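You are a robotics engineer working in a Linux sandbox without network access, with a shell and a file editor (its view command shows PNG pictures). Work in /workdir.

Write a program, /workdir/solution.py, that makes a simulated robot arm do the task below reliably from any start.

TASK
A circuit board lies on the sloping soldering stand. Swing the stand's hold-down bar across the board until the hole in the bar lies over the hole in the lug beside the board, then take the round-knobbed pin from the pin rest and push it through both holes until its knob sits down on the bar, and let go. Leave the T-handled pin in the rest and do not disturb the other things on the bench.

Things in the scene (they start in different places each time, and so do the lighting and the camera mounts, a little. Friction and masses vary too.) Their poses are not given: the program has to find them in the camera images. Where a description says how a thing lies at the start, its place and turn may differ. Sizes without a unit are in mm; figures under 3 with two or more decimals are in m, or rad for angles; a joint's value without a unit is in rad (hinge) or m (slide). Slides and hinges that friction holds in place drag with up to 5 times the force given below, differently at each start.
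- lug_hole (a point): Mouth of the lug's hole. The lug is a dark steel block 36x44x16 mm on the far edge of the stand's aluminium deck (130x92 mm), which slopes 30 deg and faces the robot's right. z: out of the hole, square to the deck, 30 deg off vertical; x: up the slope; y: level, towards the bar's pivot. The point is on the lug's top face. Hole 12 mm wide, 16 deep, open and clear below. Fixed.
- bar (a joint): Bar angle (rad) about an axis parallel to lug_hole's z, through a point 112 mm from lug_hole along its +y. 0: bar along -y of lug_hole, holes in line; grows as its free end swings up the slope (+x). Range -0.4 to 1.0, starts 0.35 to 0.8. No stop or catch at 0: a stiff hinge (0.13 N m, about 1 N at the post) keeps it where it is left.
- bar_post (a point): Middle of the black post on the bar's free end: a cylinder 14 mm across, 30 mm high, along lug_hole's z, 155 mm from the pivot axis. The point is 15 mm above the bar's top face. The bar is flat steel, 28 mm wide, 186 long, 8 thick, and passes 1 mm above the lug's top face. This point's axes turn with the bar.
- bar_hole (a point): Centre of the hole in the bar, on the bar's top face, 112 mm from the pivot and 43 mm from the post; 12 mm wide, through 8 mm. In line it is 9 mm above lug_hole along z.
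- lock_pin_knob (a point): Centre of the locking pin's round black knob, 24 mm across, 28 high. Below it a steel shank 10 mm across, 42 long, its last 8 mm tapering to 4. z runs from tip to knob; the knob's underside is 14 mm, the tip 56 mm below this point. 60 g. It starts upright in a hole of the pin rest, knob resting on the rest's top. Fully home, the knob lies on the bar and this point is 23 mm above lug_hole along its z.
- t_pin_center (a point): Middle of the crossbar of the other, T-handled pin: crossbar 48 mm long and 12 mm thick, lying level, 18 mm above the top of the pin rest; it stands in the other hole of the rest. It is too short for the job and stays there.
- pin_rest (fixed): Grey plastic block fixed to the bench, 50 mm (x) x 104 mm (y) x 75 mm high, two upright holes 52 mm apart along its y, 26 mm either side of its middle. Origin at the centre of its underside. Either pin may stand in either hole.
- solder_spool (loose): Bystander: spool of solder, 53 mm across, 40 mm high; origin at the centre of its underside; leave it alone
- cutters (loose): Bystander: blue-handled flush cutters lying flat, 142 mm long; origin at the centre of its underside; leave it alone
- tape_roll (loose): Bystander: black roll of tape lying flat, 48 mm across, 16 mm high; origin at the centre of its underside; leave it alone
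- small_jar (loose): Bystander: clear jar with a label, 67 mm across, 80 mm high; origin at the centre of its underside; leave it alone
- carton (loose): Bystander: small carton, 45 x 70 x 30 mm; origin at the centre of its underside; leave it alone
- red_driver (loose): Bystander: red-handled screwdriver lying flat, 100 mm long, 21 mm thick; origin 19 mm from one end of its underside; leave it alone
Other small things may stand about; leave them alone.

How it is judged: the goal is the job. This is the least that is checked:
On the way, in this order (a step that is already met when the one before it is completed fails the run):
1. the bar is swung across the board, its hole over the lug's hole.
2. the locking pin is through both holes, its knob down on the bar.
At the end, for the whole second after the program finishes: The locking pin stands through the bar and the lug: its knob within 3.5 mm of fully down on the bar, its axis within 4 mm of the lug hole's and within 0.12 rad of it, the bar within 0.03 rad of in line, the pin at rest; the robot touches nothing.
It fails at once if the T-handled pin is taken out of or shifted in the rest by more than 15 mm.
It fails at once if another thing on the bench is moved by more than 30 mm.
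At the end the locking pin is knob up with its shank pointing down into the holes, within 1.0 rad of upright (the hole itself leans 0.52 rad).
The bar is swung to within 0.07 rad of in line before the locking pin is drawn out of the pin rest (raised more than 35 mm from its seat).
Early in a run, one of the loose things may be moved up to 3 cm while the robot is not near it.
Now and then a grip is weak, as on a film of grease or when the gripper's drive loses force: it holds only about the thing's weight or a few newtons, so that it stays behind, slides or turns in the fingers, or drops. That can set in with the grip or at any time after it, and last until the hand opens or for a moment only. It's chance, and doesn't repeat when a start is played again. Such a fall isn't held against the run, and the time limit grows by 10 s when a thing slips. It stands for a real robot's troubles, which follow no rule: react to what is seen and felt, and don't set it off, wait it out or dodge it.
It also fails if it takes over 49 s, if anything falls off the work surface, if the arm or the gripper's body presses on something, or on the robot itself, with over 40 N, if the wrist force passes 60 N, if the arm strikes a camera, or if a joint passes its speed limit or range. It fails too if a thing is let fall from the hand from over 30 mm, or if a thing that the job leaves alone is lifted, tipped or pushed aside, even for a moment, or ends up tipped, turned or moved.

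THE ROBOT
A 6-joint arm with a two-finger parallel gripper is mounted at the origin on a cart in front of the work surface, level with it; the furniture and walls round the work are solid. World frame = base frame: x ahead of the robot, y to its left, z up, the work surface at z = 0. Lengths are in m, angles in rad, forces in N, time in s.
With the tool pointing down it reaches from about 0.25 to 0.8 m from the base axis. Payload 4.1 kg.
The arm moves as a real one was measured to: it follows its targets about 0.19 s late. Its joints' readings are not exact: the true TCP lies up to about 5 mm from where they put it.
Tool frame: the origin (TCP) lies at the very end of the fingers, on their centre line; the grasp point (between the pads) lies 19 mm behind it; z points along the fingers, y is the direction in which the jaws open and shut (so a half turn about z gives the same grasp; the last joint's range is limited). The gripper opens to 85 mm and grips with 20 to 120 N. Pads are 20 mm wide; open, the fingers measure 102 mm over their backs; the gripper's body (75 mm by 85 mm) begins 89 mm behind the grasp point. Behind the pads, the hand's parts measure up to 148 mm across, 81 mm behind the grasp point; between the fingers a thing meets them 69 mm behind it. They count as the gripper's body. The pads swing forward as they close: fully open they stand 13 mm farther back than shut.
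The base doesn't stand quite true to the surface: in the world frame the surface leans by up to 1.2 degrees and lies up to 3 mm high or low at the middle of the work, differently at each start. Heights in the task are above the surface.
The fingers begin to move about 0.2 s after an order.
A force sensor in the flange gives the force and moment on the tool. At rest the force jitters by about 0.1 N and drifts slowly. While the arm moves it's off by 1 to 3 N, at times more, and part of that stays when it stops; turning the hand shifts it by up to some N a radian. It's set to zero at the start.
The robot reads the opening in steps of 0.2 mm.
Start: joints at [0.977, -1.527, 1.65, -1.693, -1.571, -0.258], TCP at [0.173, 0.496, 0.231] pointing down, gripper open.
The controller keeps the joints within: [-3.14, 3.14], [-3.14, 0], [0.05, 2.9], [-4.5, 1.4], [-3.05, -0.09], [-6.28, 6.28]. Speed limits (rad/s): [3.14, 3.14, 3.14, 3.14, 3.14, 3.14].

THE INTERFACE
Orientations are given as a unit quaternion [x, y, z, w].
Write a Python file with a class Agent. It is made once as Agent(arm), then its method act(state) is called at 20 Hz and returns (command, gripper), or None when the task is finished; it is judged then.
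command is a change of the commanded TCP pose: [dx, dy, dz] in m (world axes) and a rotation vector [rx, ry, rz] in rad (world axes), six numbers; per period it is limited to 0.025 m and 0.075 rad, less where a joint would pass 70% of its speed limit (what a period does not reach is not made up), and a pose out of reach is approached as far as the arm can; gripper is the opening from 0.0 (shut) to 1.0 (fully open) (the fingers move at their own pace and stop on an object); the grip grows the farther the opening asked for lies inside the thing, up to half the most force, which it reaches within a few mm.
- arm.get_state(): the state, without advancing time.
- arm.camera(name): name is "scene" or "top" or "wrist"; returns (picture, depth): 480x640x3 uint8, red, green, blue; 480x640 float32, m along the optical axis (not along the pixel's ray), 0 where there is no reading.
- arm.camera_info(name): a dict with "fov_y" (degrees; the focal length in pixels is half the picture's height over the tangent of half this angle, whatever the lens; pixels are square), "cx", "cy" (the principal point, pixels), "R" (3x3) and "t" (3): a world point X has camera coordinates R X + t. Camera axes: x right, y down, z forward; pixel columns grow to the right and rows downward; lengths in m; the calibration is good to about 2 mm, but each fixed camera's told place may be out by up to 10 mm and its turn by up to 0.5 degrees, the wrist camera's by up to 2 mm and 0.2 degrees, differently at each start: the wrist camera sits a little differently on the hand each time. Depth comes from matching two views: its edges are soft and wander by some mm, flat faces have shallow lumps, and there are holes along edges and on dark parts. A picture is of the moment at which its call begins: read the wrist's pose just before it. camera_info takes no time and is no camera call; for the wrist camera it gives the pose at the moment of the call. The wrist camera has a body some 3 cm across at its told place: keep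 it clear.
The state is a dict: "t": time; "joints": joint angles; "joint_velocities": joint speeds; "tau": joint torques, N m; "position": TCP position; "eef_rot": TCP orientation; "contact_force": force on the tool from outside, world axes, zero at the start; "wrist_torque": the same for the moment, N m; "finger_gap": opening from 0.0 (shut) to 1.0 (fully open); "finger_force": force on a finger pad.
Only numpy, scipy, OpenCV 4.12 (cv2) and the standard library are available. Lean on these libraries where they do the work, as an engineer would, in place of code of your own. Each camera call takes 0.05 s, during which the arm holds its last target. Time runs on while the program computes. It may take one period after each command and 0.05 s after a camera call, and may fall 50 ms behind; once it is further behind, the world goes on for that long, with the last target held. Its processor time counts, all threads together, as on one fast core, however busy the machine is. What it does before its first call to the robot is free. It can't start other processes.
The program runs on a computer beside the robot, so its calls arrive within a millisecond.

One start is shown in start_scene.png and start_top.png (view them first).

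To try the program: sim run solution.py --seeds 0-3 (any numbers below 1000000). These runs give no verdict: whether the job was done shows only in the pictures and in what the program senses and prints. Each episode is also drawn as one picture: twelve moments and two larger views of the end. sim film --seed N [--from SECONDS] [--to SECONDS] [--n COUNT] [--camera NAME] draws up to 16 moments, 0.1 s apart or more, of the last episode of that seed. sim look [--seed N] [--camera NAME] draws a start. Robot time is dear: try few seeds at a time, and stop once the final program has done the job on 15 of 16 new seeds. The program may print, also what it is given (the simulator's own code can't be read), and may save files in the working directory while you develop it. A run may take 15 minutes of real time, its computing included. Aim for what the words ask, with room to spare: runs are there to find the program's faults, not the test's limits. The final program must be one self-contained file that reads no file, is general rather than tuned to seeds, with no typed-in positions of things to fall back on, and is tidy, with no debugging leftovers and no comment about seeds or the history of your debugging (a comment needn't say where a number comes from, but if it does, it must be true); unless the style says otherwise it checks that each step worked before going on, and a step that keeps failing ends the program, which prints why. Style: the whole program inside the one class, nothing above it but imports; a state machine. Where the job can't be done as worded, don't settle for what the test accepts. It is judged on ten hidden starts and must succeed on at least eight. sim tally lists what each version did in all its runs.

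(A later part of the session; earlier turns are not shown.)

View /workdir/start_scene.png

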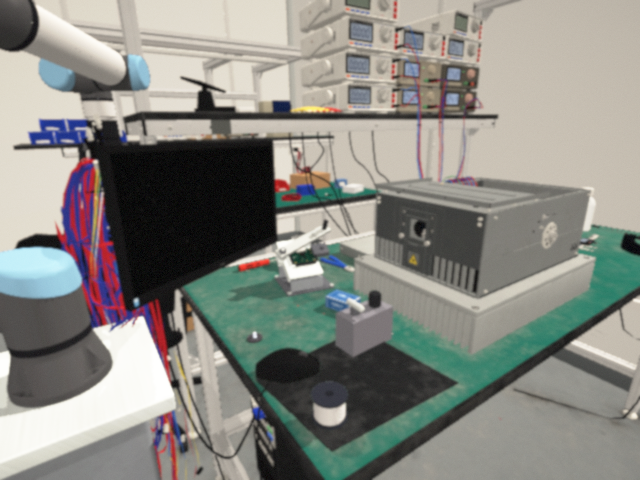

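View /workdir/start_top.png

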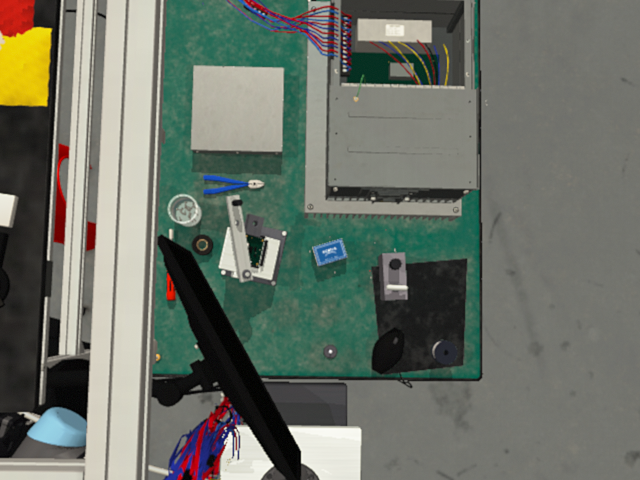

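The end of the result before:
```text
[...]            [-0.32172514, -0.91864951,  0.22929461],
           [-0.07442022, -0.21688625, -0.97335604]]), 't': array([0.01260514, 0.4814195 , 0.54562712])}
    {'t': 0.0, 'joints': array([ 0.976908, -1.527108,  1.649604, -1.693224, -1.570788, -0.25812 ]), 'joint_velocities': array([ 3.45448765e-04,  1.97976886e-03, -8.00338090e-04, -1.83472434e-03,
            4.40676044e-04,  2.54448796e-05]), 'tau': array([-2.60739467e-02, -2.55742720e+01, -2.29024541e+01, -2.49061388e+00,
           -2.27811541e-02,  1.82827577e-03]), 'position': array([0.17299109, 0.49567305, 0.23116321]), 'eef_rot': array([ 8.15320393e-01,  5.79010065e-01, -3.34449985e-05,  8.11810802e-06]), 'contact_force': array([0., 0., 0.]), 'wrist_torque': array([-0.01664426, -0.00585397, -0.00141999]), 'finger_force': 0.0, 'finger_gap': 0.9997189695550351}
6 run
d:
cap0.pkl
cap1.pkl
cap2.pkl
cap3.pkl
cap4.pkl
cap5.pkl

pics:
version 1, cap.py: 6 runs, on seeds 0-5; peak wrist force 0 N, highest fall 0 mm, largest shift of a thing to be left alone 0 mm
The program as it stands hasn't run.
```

```bash
cd /workdir; cat > v.py <<'E'
import pickle,cv2,numpy as np
C=[pickle.load(open(f'd/cap{i}.pkl','rb')) for i in range(6)]
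def grid(l,n): return np.vstack([np.hstack(l[i:i+n]) for i in range(0,len(l),n)])
cv2.imwrite('d/top.png',grid([cv2.resize(c['top'][0][130:400,140:490,::-1],None,fx=2,fy=2,interpolation=cv2.INTER_CUBIC) for c in C],3))
cv2.imwrite('d/scene.png',grid([c['scene'][0][:,:,::-1] for c in C],3))
def cloud(im,d,i):
    f=240/np.tan(np.radians(i['fov_y'])/2)
    v,u=np.mgrid[:480,:640]
    P=np.stack([(u-i['cx'])/f*d,(v-i['cy'])/f*d,d],-1)
    return (P-i['t'])@i['R']
l=[]
for c in C:
    P=cloud(*c['top']); z=np.clip((P[...,2]+.02)/.2,0,1)
    o=cv2.applyColorMap((z*255).astype(np.uint8),cv2.COLORMAP_TURBO); o[c['top'][1]==0]=0
    l.append(cv2.resize(o[130:400,140:490],None,fx=2,fy=2,interpolation=cv2.INTER_NEAREST))
cv2.imwrite('d/topz.png',grid(l,3))
cv2.imwrite('d/wrist.png',C[0]['wrist'][0][:,:,::-1])
for n in ['scene','top','wrist']:
    i=C[0][n][2]; print(n,-i['R'].T@i['t'])
E
python3 v.py
```

View /workdir/d/top.png

View /workdir/d/topz.png

View /workdir/d/scene.png

View /workdir/d/wrist.png

```text
scene [ 0.09877171 -0.70738156  0.37408008]
top [ 0.42206055 -0.03652998  1.44941324]
wrist [0.18359103 0.56475682 0.42068475]
```

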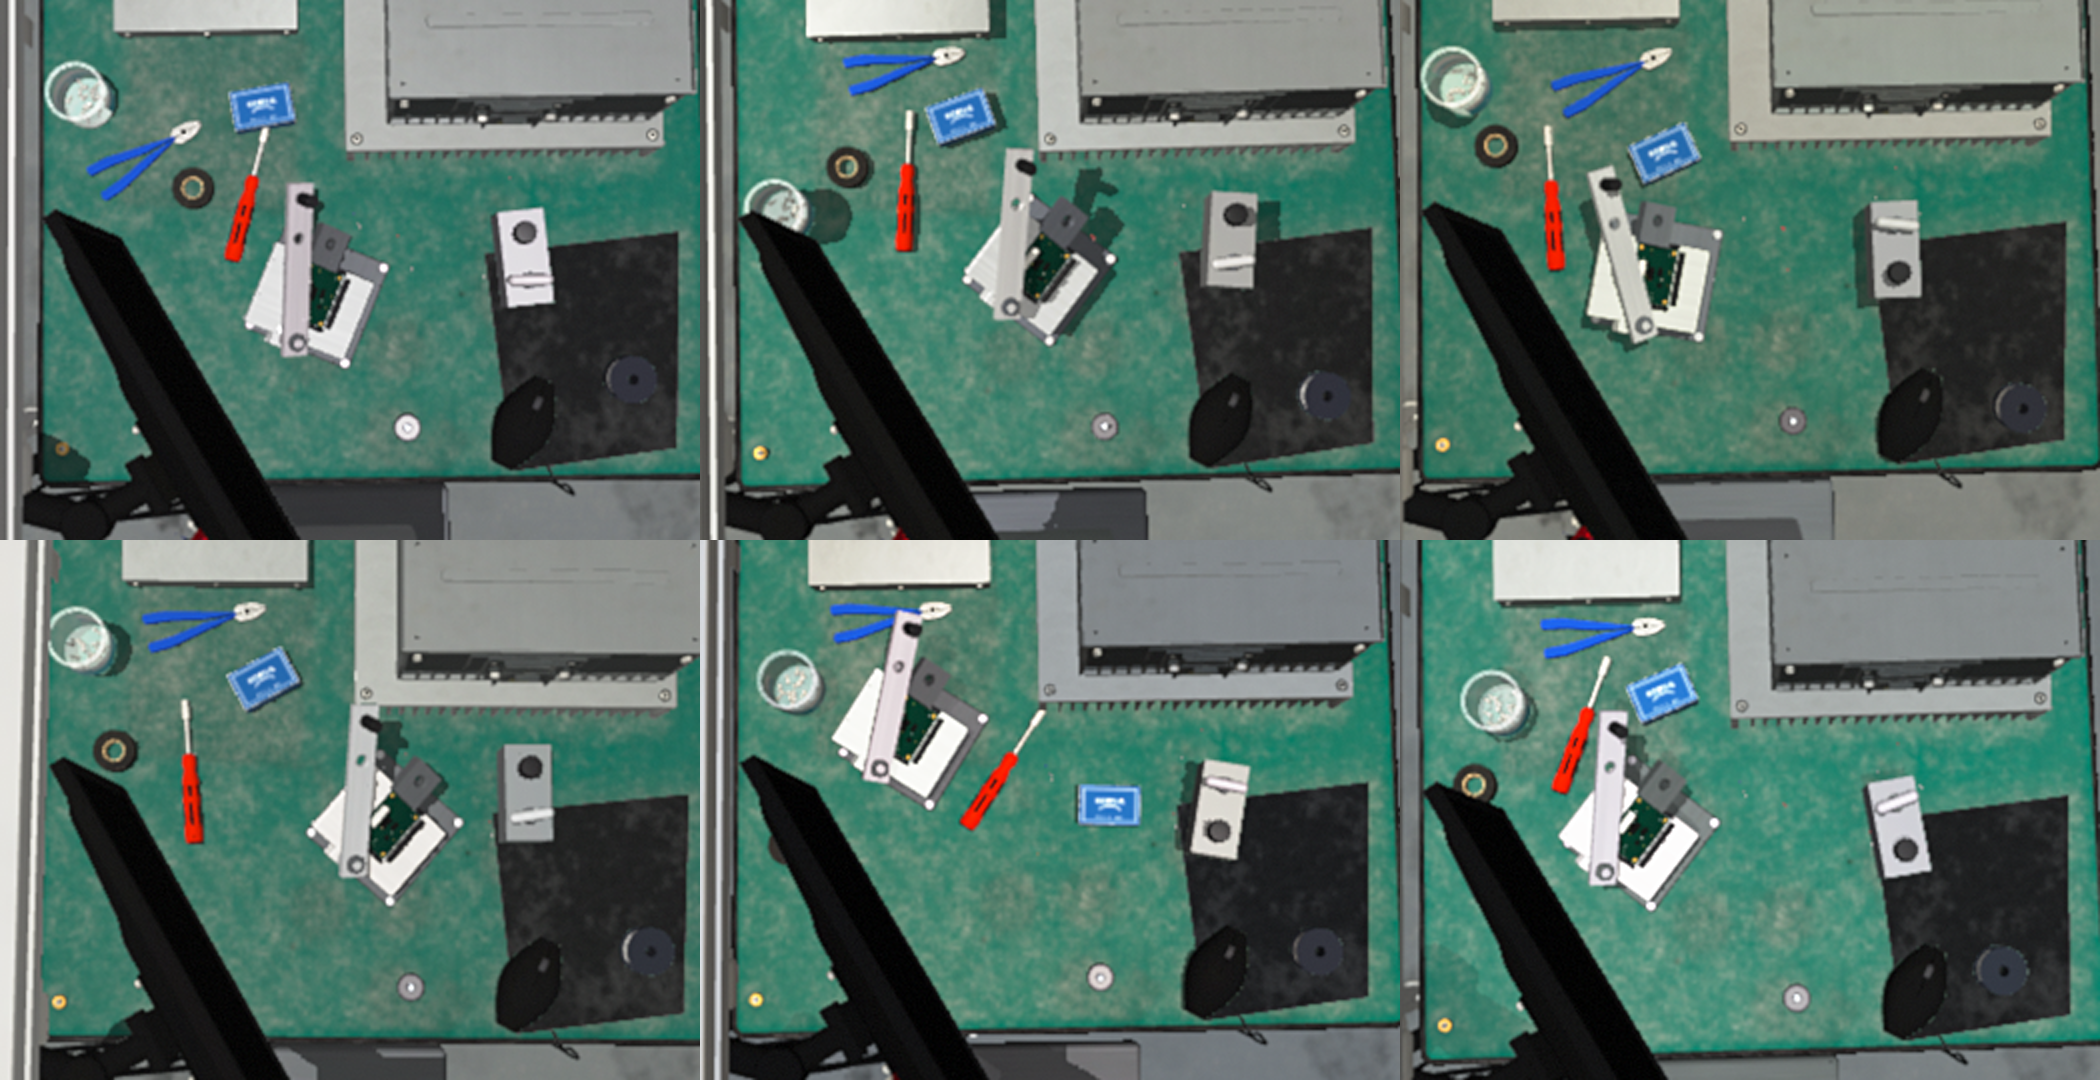

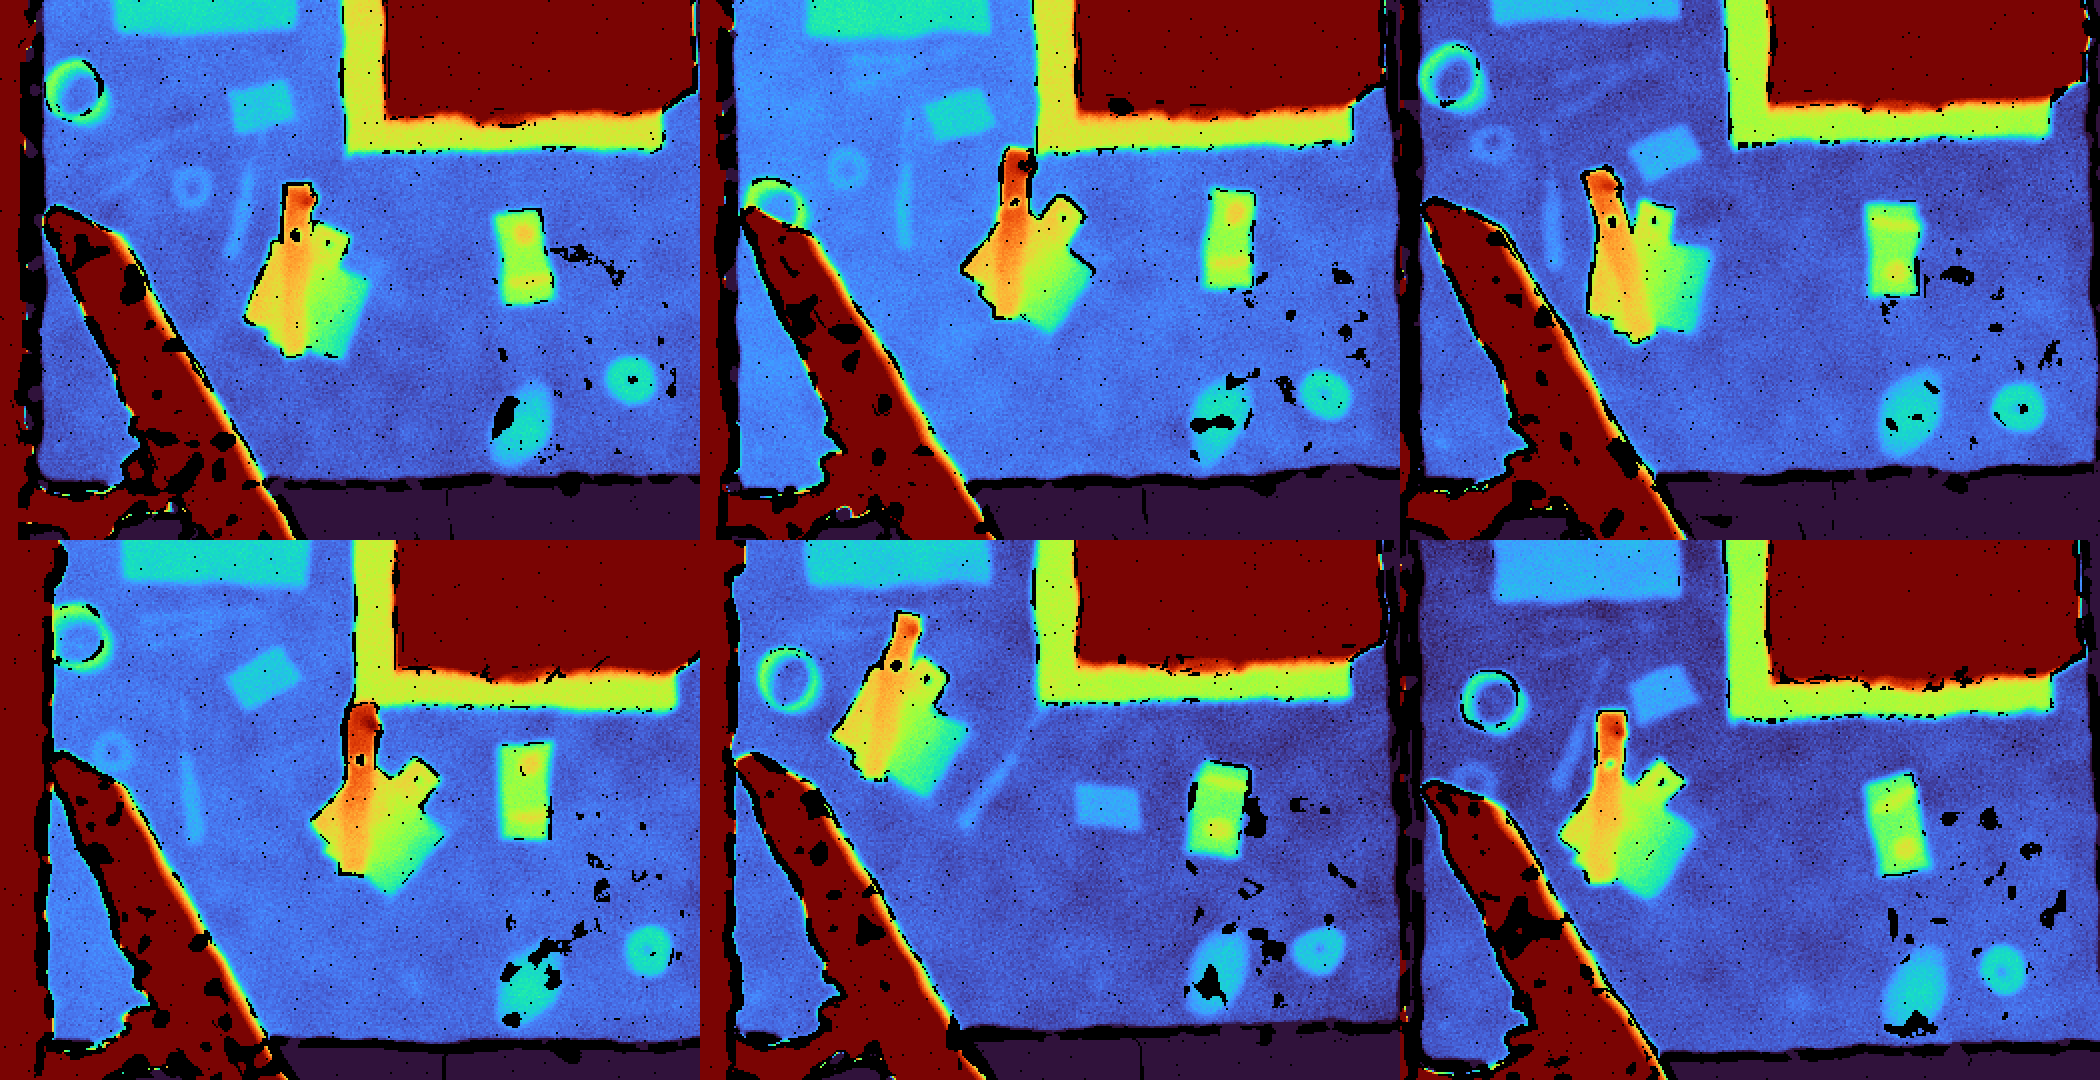

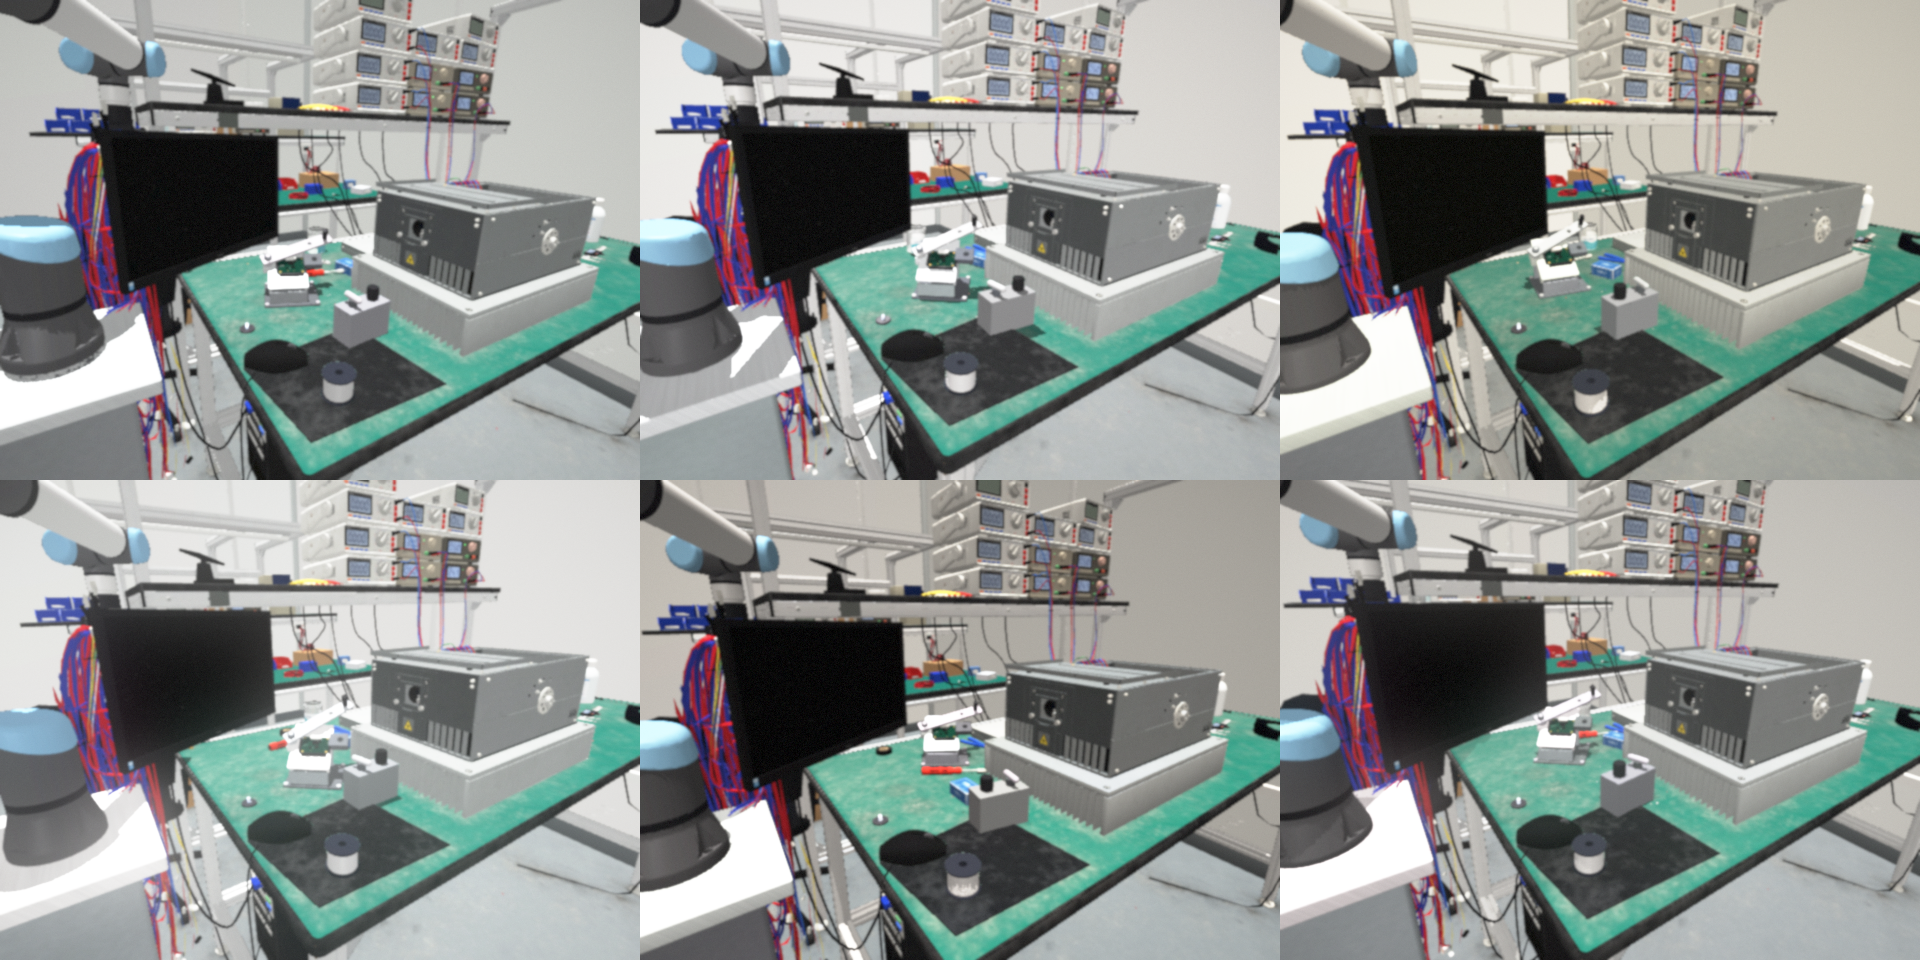

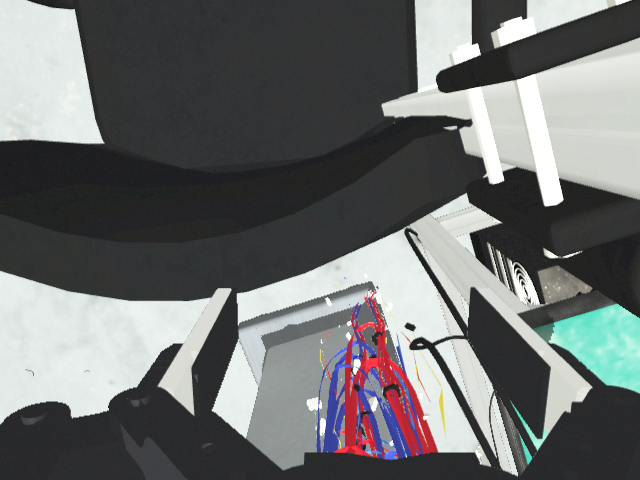

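```bash
cd /workdir; cat > u.py <<'E'
import pickle,cv2,numpy as np
def grid(l,n):
    l=list(l)
    while len(l)%n: l.append(np.zeros_like(l[0]))
    return np.vstack([np.hstack(l[i:i+n]) for i in range(0,len(l),n)])
def cloud(im,d,i):
    f=240/np.tan(np.radians(i['fov_y'])/2)
    v,u=np.mgrid[:480,:640]
    P=np.stack([(u-i['cx'])/f*d,(v-i['cy'])/f*d,d],-1)
    return (P-i['t'])@i['R']
E
cat > v2.py <<'E'
from u import *
C=[pickle.load(open(f'd/cap{i}.pkl','rb')) for i in range(6)]
Ps=[];Cs=[]
for c in C[:3]:
  for n in ['scene','top','wrist']:
    P=cloud(*c[n]); m=c[n][1]>0
    Ps.append(P[m]);Cs.append(c[n][0][m])
P=np.vstack(Ps);Cc=np.vstack(Cs)
S=600
def view(m,a,b,o,col):
    im=np.full((900,900,3),255,np.uint8)
    idx=np.where(m)[0]; idx=idx[np.argsort(o[idx])]
    u=(a[idx]*S).astype(int);v=(b[idx]*S).astype(int)
    k=(u>=0)&(u<900)&(v>=0)&(v<900)
    im[v[k],u[k]]=col[idx][k]
    for g in range(0,900,60): im[g,::3]=0; im[::3,g]=0
    return im
zc=cv2.applyColorMap((np.clip(P[:,2]/1.0,0,1)*255).astype(np.uint8)[:,None],cv2.COLORMAP_TURBO)[:,0]
a=view((P[:,2]>-.03),0.9-P[:,1],1.2-P[:,0],P[:,2],zc)
b=view((P[:,2]>-.03)&(P[:,2]<.42),0.9-P[:,1],1.2-P[:,0],P[:,2],zc)
for im in(a,b):
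  for g in range(0,900,60):
    cv2.putText(im,f'{0.9-g/S:.1f}',(g,12),0,.4,(0,0,0)); cv2.putText(im,f'{1.2-g/S:.1f}',(0,g),0,.4,(0,0,0))
cv2.imwrite('d/map.png',np.hstack([a,b]))
m=(P[:,0]<.6)&(P[:,0]>-.2)&(P[:,1]<.8)&(P[:,1]>-.5)
a=view(m,0.9-P[:,1],1.2-P[:,2],-P[:,0],Cc[:,::-1])
b=view(m,P[:,0]+.3,1.2-P[:,2],-P[:,1],Cc[:,::-1])
for g in range(0,900,60):
    cv2.putText(a,f'{0.9-g/S:.1f}',(g,12),0,.4,(0,0,255)); cv2.putText(a,f'{1.2-g/S:.1f}',(0,g),0,.4,(0,0,255))
    cv2.putText(b,f'{g/S-.3:.1f}',(g,12),0,.4,(0,0,255))
cv2.imwrite('d/map2.png',np.hstack([a,b]))
E
python3 v2.py; ls -R pics; sim look --seed 0 --camera nonsense
```

View /workdir/d/map.png

View /workdir/d/map2.png

```text
pics:
refused: cameras: scene, top, wrist
```

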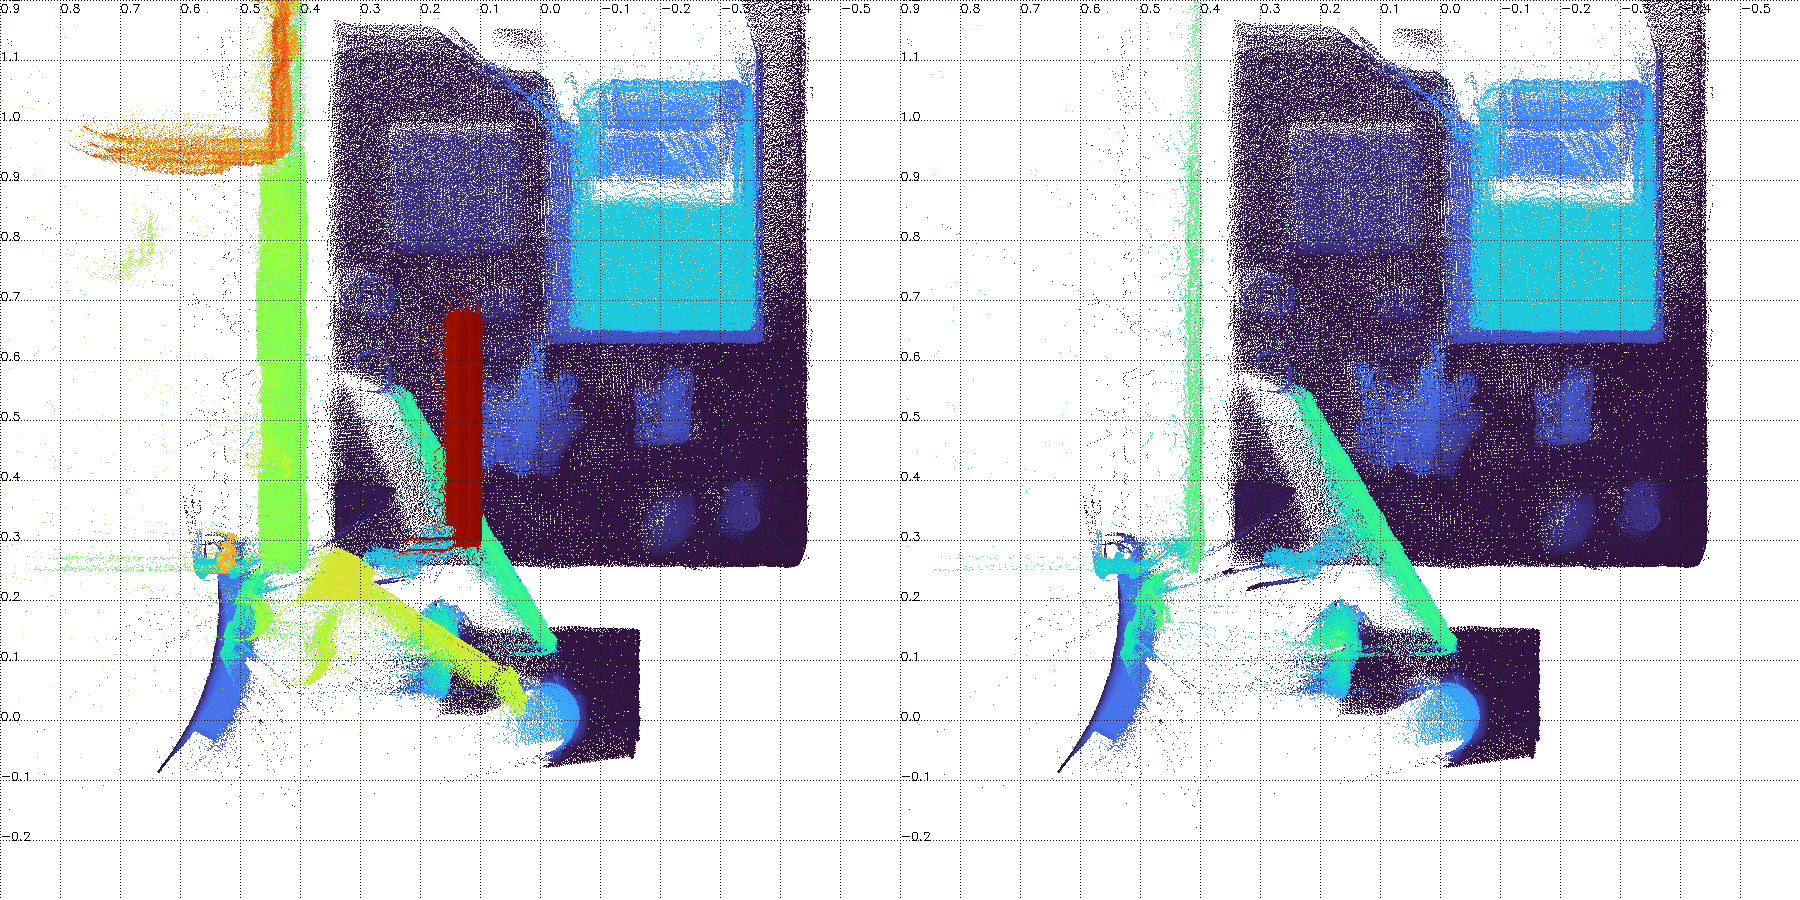

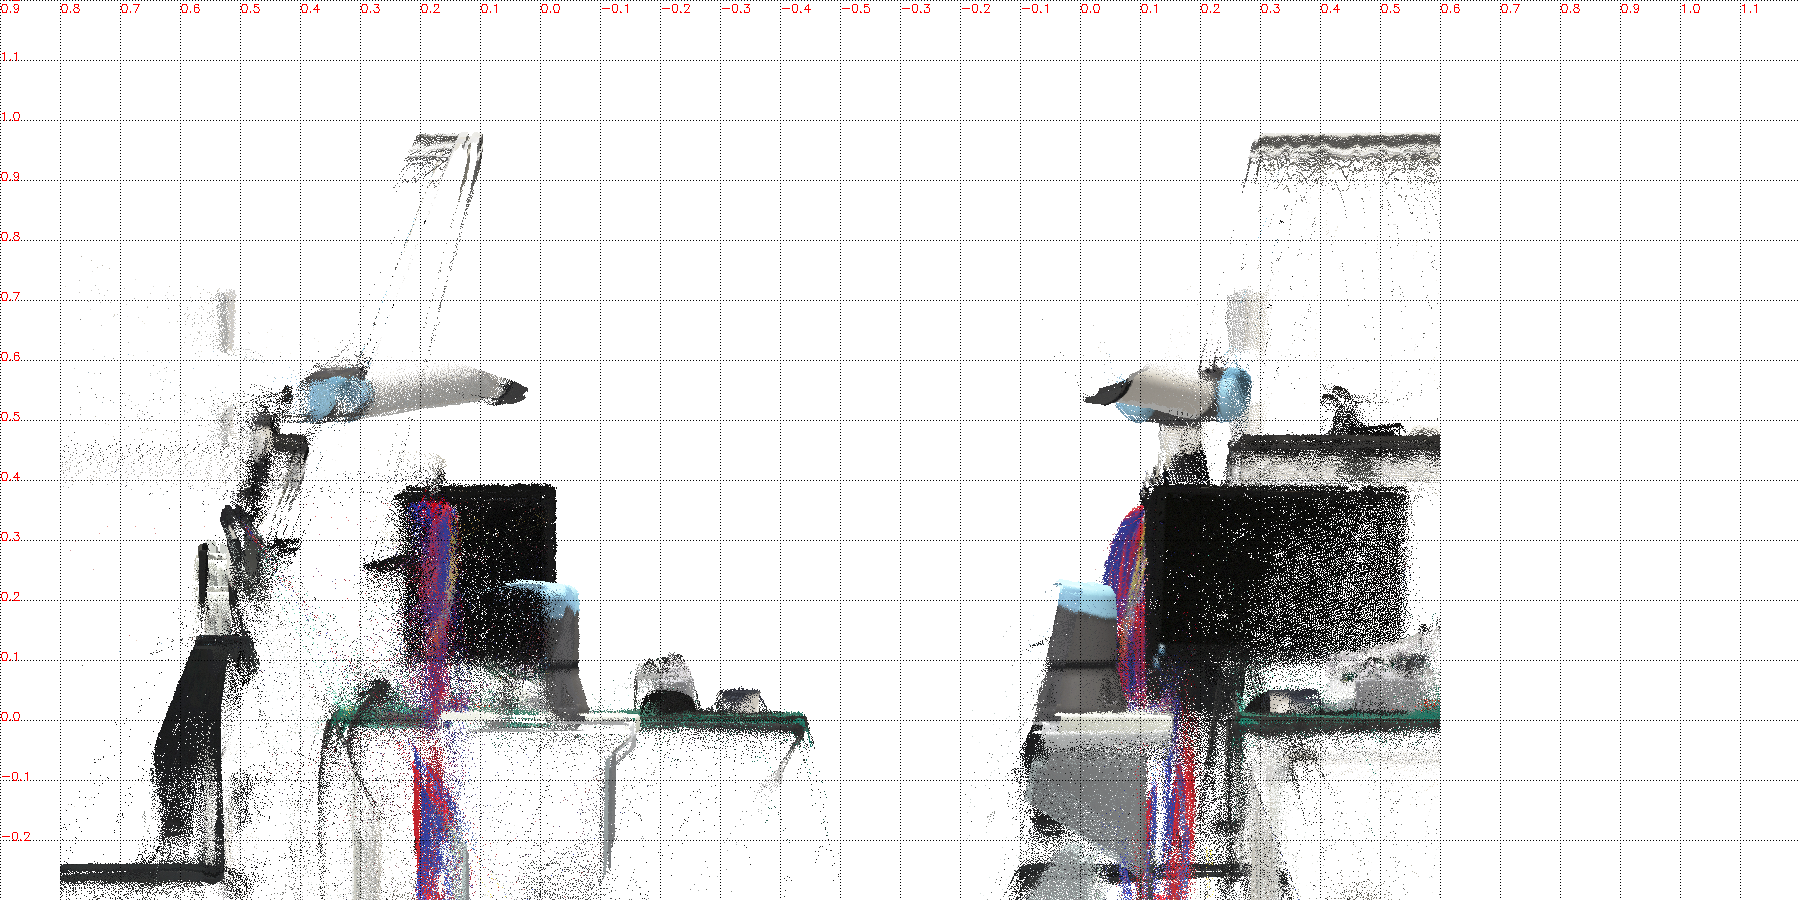

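```bash
cd /workdir; cat >> u.py <<'E'
from scipy.spatial.transform import Rotation as Rot
def dh(t,d,a,al):
    c,s,ca,sa=np.cos(t),np.sin(t),np.cos(al),np.sin(al)
    return np.array([[c,-s*ca,s*sa,a*c],[s,c*ca,-c*sa,a*s],[0,sa,ca,d],[0,0,0,1]])
D=[.1625,0,0,.1333,.0997,.0996];A=[0,-.425,-.3922,0,0,0];AL=[np.pi/2,0,0,np.pi/2,-np.pi/2,0]
def fk(q):
    T=np.diag([-1.,-1,1,1]);o=[T]
    for i in range(6): T=T@dh(q[i],D[i],A[i],AL[i]);o.append(T)
    return o
E
cat > v3.py <<'E'
from u import *
np.set_printoptions(precision=4,suppress=True)
c=pickle.load(open('d/cap0.pkl','rb'));st=c['st']
F=fk(st['joints'])
for f in F: print(f[:3,3])
R=Rot.from_quat(st['eef_rot']).as_matrix()
print(F[-1][:3,:3].T@R, F[-1][:3,:3].T@(st['position']-F[-1][:3,3]))
i=c['wrist'][2]; print(R.T@(-i['R'].T@i['t']-st['position']), i['R']@R)
d=c['wrist'][1]; print(d[d>0].min())
o=cv2.applyColorMap((np.clip(d/.5,0,1)*255).astype(np.uint8),cv2.COLORMAP_TURBO);o[d==0]=0
cv2.imwrite('d/a.png',o)
E
python3 v3.py
```

View /workdir/d/a.png

```text
[0. 0. 0.]
[0.     0.     0.1625]
[0.0104 0.0154 0.5871]
[0.2282 0.338  0.5392]
[0.1177 0.4126 0.5392]
[0.1735 0.4952 0.5392]
[0.1735 0.4952 0.4396]
[[ 0.  1.  0.]
 [-1.  0. -0.]
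 [-0. -0.  1.]] [-0.0007 -0.0003  0.2084]
[ 0.0687 -0.0128 -0.1895] [[-0.0007  1.     -0.0015]
 [-0.9734 -0.0011 -0.2292]
 [-0.2292  0.0012  0.9734]]
0.07178558
```

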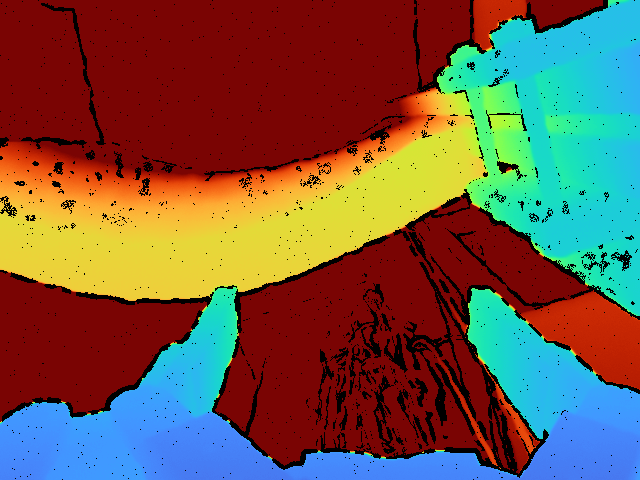

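```bash
cd /workdir; cat >> u.py <<'E'
from scipy.optimize import least_squares
TOOL=np.eye(4);TOOL[:3,:3]=[[0,1,0],[-1,0,0],[0,0,1]];TOOL[2,3]=.2084
def ik(p,R,q0):
    def r(q):
        T=fk(q)[-1]@TOOL
        return np.r_[T[:3,3]-p,.3*Rot.from_matrix(T[:3,:3]@R.T).as_rotvec()]
    return least_squares(r,q0).x
def seg(P,a,b):
    t=np.clip((P-a)@(b-a)/((b-a)@(b-a)),0,1)
    return np.linalg.norm(P-a-t[:,None]*(b-a),axis=1).min()
def caps(q):
    F=fk(q);o=[f[:3,3] for f in F];n=F[1][:3,2];T=F[-1]@TOOL
    w=lambda *v:T[:3,:3]@np.array(v)+T[:3,3]
    return dict(upper=(o[1]+.138*n,o[2]+.138*n,.055),fore=(o[2]+.007*n,o[3]+.007*n,.045),w1=(o[3]-.02*n,o[4],.045),w2=(o[4],o[5],.045),w3=(o[5],w(0,0,-.11),.045),hand=(w(0,-.055,-.1),w(0,.055,-.1),.02),cam=(w(.069,-.03,-.19),w(.069,.01,-.19),.02))
def toolR(yaw,tilt):
    x=np.array([np.cos(yaw),np.sin(yaw),0]);z=np.array([0,0,-1.]);y=np.cross(z,x)
    return Rot.from_rotvec(y*tilt).as_matrix()@np.c_[x,y,z]
E
cat > v4.py <<'E'
from u import *
np.set_printoptions(precision=3,suppress=True)
C=[pickle.load(open(f'd/cap{i}.pkl','rb')) for i in range(6)]
for c in C:
  for n in ['top','scene']:
    P=cloud(*c[n]).reshape(-1,3);im=c[n][0].reshape(-1,3)
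    m=(P[:,2]>.3)&(P[:,2]<.42)&(P[:,0]>.05)&(P[:,0]<.6)&(P[:,1]<.3)&(P[:,1]>-.1)&(P[:,1]<P[:,0]*.6-.02)&(im.max(1)<50)
    Q=P[m];u=np.array([.857,.515,0]);v=np.array([-.515,.857,0])
    print(n,np.percentile(Q@u,[.5,99.5]),np.percentile(Q@v,[2,50,98]),np.percentile(Q[:,2],[99]))
g=np.mgrid[.085:.6:.005,-.08:-.055:.005,.1:.39:.005].reshape(3,-1).T
M=g[:,:1]*u+g[:,1:2]*v+g[:,2:]*np.array([0,0,1])
np.save('d/mon.npy',M)
q0=np.array([-.3,-1.4,1.6,-1.7,-1.57,-1.5])
for p,yaw,tilt in [((.5,-.22,.08),1.2,0),((.56,-.22,.08),1.2,0),((.56,-.22,.08),1.2,-.26),((.56,-.22,.08),1.2,.26),((.56,-.22,.08),0,.26),((.56,-.22,.2),1.2,0),((.55,-.05,.12),.8,.52),((.6,.12,.12),1.2,.52),((.64,.12,.16),1.2,.52),((.55,.12,.16),1.5,.52),((.55,-.05,.12),.8,.26),((.34,0,.47),1.2,0),((.45,-.1,.3),1.2,0)]:
    R=toolR(yaw,tilt);q=ik(np.array(p),R,q0)
    print(p,yaw,tilt,R[:,2],q,{k:round(seg(M,a,b)-r,3).item() for k,(a,b,r) in caps(q).items()})
E
python3 v4.py
```

```text
top [0.097 0.572] [-0.088 -0.081 -0.048] [0.383]
scene [0.088 0.566] [-0.077 -0.073 -0.065] [0.367]
top [0.107 0.585] [-0.089 -0.082 -0.045] [0.392]
scene [0.089 0.568] [-0.083 -0.079 -0.073] [0.38]
top [0.111 0.587] [-0.075 -0.067 -0.032] [0.39]
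scene [0.099 0.576] [-0.094 -0.089 -0.082] [0.387]
top [0.12  0.589] [-0.091 -0.081 -0.046] [0.392]
scene [0.092 0.546] [-0.096 -0.091 -0.087] [0.385]
top [0.106 0.579] [-0.089 -0.079 -0.046] [0.384]
scene [0.095 0.573] [-0.088 -0.084 -0.075] [0.382]
top [0.137 0.582] [-0.08  -0.07  -0.036] [0.385]
scene [0.095 0.573] [-0.08  -0.076 -0.068] [0.394]
(0.5, -0.22, 0.08) 1.2 0 [ 0.  0. -1.] [-0.661 -1.364  1.871 -2.078 -1.571 -1.861] {'upper': 0.009, 'fore': 0.117, 'w1': 0.228, 'w2': 0.228, 'w3': 0.321, 'hand': 0.303, 'cam': 0.28}
(0.56, -0.22, 0.08) 1.2 0 [ 0.  0. -1.] [-0.598 -1.243  1.71  -2.039 -1.571 -1.798] {'upper': -0.01, 'fore': 0.128, 'w1': 0.261, 'w2': 0.261, 'w3': 0.352, 'hand': 0.334, 'cam': 0.311}
(0.56, -0.22, 0.08) 1.2 -0.26 [-0.093 -0.24  -0.966] [-0.465 -1.218  1.713 -2.09  -1.83  -1.668] {'upper': 0.005, 'fore': 0.121, 'w1': 0.219, 'w2': 0.219, 'w3': 0.304, 'hand': 0.318, 'cam': 0.283}
(0.56, -0.22, 0.08) 1.2 0.26 [ 0.093  0.24  -0.966] [-0.726 -1.229  1.694 -1.944 -1.327 -1.938] {'upper': -0.032, 'fore': 0.135, 'w1': 0.306, 'w2': 0.306, 'w3': 0.369, 'hand': 0.349, 'cam': 0.342}
(0.56, -0.22, 0.08) 0 0.26 [ 0.257  0.    -0.966] [-0.684 -1.358  1.955 -2.371 -1.408 -0.667] {'upper': 0.004, 'fore': 0.109, 'w1': 0.219, 'w2': 0.219, 'w3': 0.311, 'hand': 0.317, 'cam': 0.361}
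(0.56, -0.22, 0.2) 1.2 0 [ 0.  0. -1.] [-0.598 -1.332  1.504 -1.744 -1.571 -1.798] {'upper': 0.011, 'fore': 0.14, 'w1': 0.283, 'w2': 0.283, 'w3': 0.352, 'hand': 0.334, 'cam': 0.311}
(0.55, -0.05, 0.12) 0.8 0.52 [ 0.346  0.356 -0.868] [-0.633 -1.524  2.082 -2.207 -1.056 -1.412] {'upper': 0.048, 'fore': 0.083, 'w1': 0.149, 'w2': 0.149, 'w3': 0.215, 'hand': 0.186, 'cam': 0.206}
(0.6, 0.12, 0.12) 1.2 0.52 [ 0.18   0.463 -0.868] [-0.289 -1.36   1.882 -2.14  -1.053 -1.476] {'upper': 0.061, 'fore': 0.092, 'w1': 0.101, 'w2': 0.101, 'w3': 0.115, 'hand': 0.093, 'cam': 0.104}
(0.64, 0.12, 0.16) 1.2 0.52 [ 0.18   0.463 -0.868] [-0.269 -1.313  1.71  -2.027 -1.054 -1.453] {'upper': 0.055, 'fore': 0.11, 'w1': 0.126, 'w2': 0.126, 'w3': 0.135, 'hand': 0.114, 'cam': 0.124}
(0.55, 0.12, 0.16) 1.5 0.52 [ 0.035  0.496 -0.868] [-0.31  -1.431  1.803 -1.808 -1.067 -1.845] {'upper': 0.071, 'fore': 0.108, 'w1': 0.115, 'w2': 0.115, 'w3': 0.1, 'hand': 0.09, 'cam': 0.091}
(0.55, -0.05, 0.12) 0.8 0.26 [ 0.179  0.184 -0.966] [-0.479 -1.48   1.945 -2.112 -1.322 -1.269] {'upper': 0.059, 'fore': 0.098, 'w1': 0.138, 'w2': 0.138, 'w3': 0.208, 'hand': 0.18, 'cam': 0.193}
(0.34, 0, 0.47) 1.2 0 [ 0.  0. -1.] [-0.403 -1.856  1.298 -1.013 -1.571 -1.603] {'upper': 0.086, 'fore': 0.225, 'w1': 0.343, 'w2': 0.343, 'w3': 0.167, 'hand': 0.167, 'cam': 0.252}
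(0.45, -0.1, 0.3) 1.2 0 [ 0.  0. -1.] [-0.512 -1.689  1.629 -1.511 -1.571 -1.712] {'upper': 0.073, 'fore': 0.161, 'w1': 0.22, 'w2': 0.22, 'w3': 0.193, 'hand': 0.174, 'cam': 0.179}
```

```bash
cd /workdir; cat > v5.py <<'E'
from u import *
import time
from scipy import ndimage as ndi
np.set_printoptions(precision=3,suppress=True)
C=[pickle.load(open(f'd/cap{i}.pkl','rb')) for i in range(6)]
L=[]
for c in C:
    t0=time.time()
    im,d,info=c['top'];P=cloud(im,d,info)
    work=(d>0)&(P[...,0]>.28)&(P[...,0]<.8)&(P[...,1]>-.42)&(P[...,1]<.33)
    Q=P[work&(abs(P[...,2])<.03)][::7];A_=np.c_[Q[:,:2],np.ones(len(Q))];k=np.ones(len(Q),bool)
    for tol in(.01,.005,.003,.003):
        co=np.linalg.lstsq(A_[k],Q[k,2],rcond=None)[0];k=abs(A_@co-Q[:,2])<tol
    h=P[...,2]-P[...,:2]@co[:2]-co[2]
    m=work&(h>.04)&(h<.14)
    # normals
    w=cv2.blur(m.astype(np.float32),(7,7))
    S=cv2.blur(P*m[...,None],(7,7))/np.maximum(w,1e-3)[...,None]
    n=np.cross(np.gradient(S,axis=0),np.gradient(S,axis=1));n/=np.linalg.norm(n,axis=2,keepdims=True)+1e-12
    n*=np.sign(n[...,2:]);
    sl=np.arccos(n[...,2])
    o=np.zeros((480,640,3),np.uint8);o[m]=((n[m]+1)*127).astype(np.uint8)
    k=m&(abs(sl-.524)<.17)&(n[...,1]<-.1)&(w>.8)
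    o[k]=(0,0,255)
    k=cv2.morphologyEx(k.astype(np.uint8),cv2.MORPH_CLOSE,np.ones((5,5)))
    lab,N=ndi.label(k);sz=np.bincount(lab.ravel())[1:];b=(lab==sz.argmax()+1)&m
    print(co,np.sort(sz)[-3:],P[b].mean(0),h[b].mean(),np.median(n[b],0))
    f=work&(abs(h-.075)<.008)
    o[f&~(k>0)]=(0,255,0)
    L.append(cv2.resize(o[130:400,140:490],None,fx=2,fy=2,interpolation=cv2.INTER_NEAREST))
    print(time.time()-t0)
cv2.imwrite('d/a.png',grid(L,3))
E
python3 v5.py
```

View /workdir/d/a.png

```text
[ 0.017 -0.002 -0.004] [ 61 121 718] [ 0.47  -0.011  0.071] 0.06700890459989846 [-0.267 -0.441  0.833]
0.0862727165222168
[0.007 0.014 0.007] [ 32 117 775] [ 0.507 -0.028  0.08 ] 0.0700330544915816 [-0.37  -0.414  0.823]
0.05683708190917969
[-0.018  0.004  0.01 ] [ 51 141 807] [0.484 0.06  0.069] 0.06789031904285264 [-0.164 -0.509  0.829]
0.04333353042602539
[-0.002  0.01   0.008] [105 118 760] [ 0.495 -0.067  0.076] 0.06912029375338338 [-0.352 -0.403  0.832]
0.037070512771606445
[-0.     0.014  0.   ] [ 54 163 676] [0.592 0.106 0.065] 0.06360796278747066 [-0.286 -0.43   0.842]
0.03733086585998535
[-0.016 -0.004  0.006] [ 53 143 912] [0.499 0.073 0.066] 0.0684639348157535 [-0.281 -0.433  0.839]
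0.038001060485839844
```

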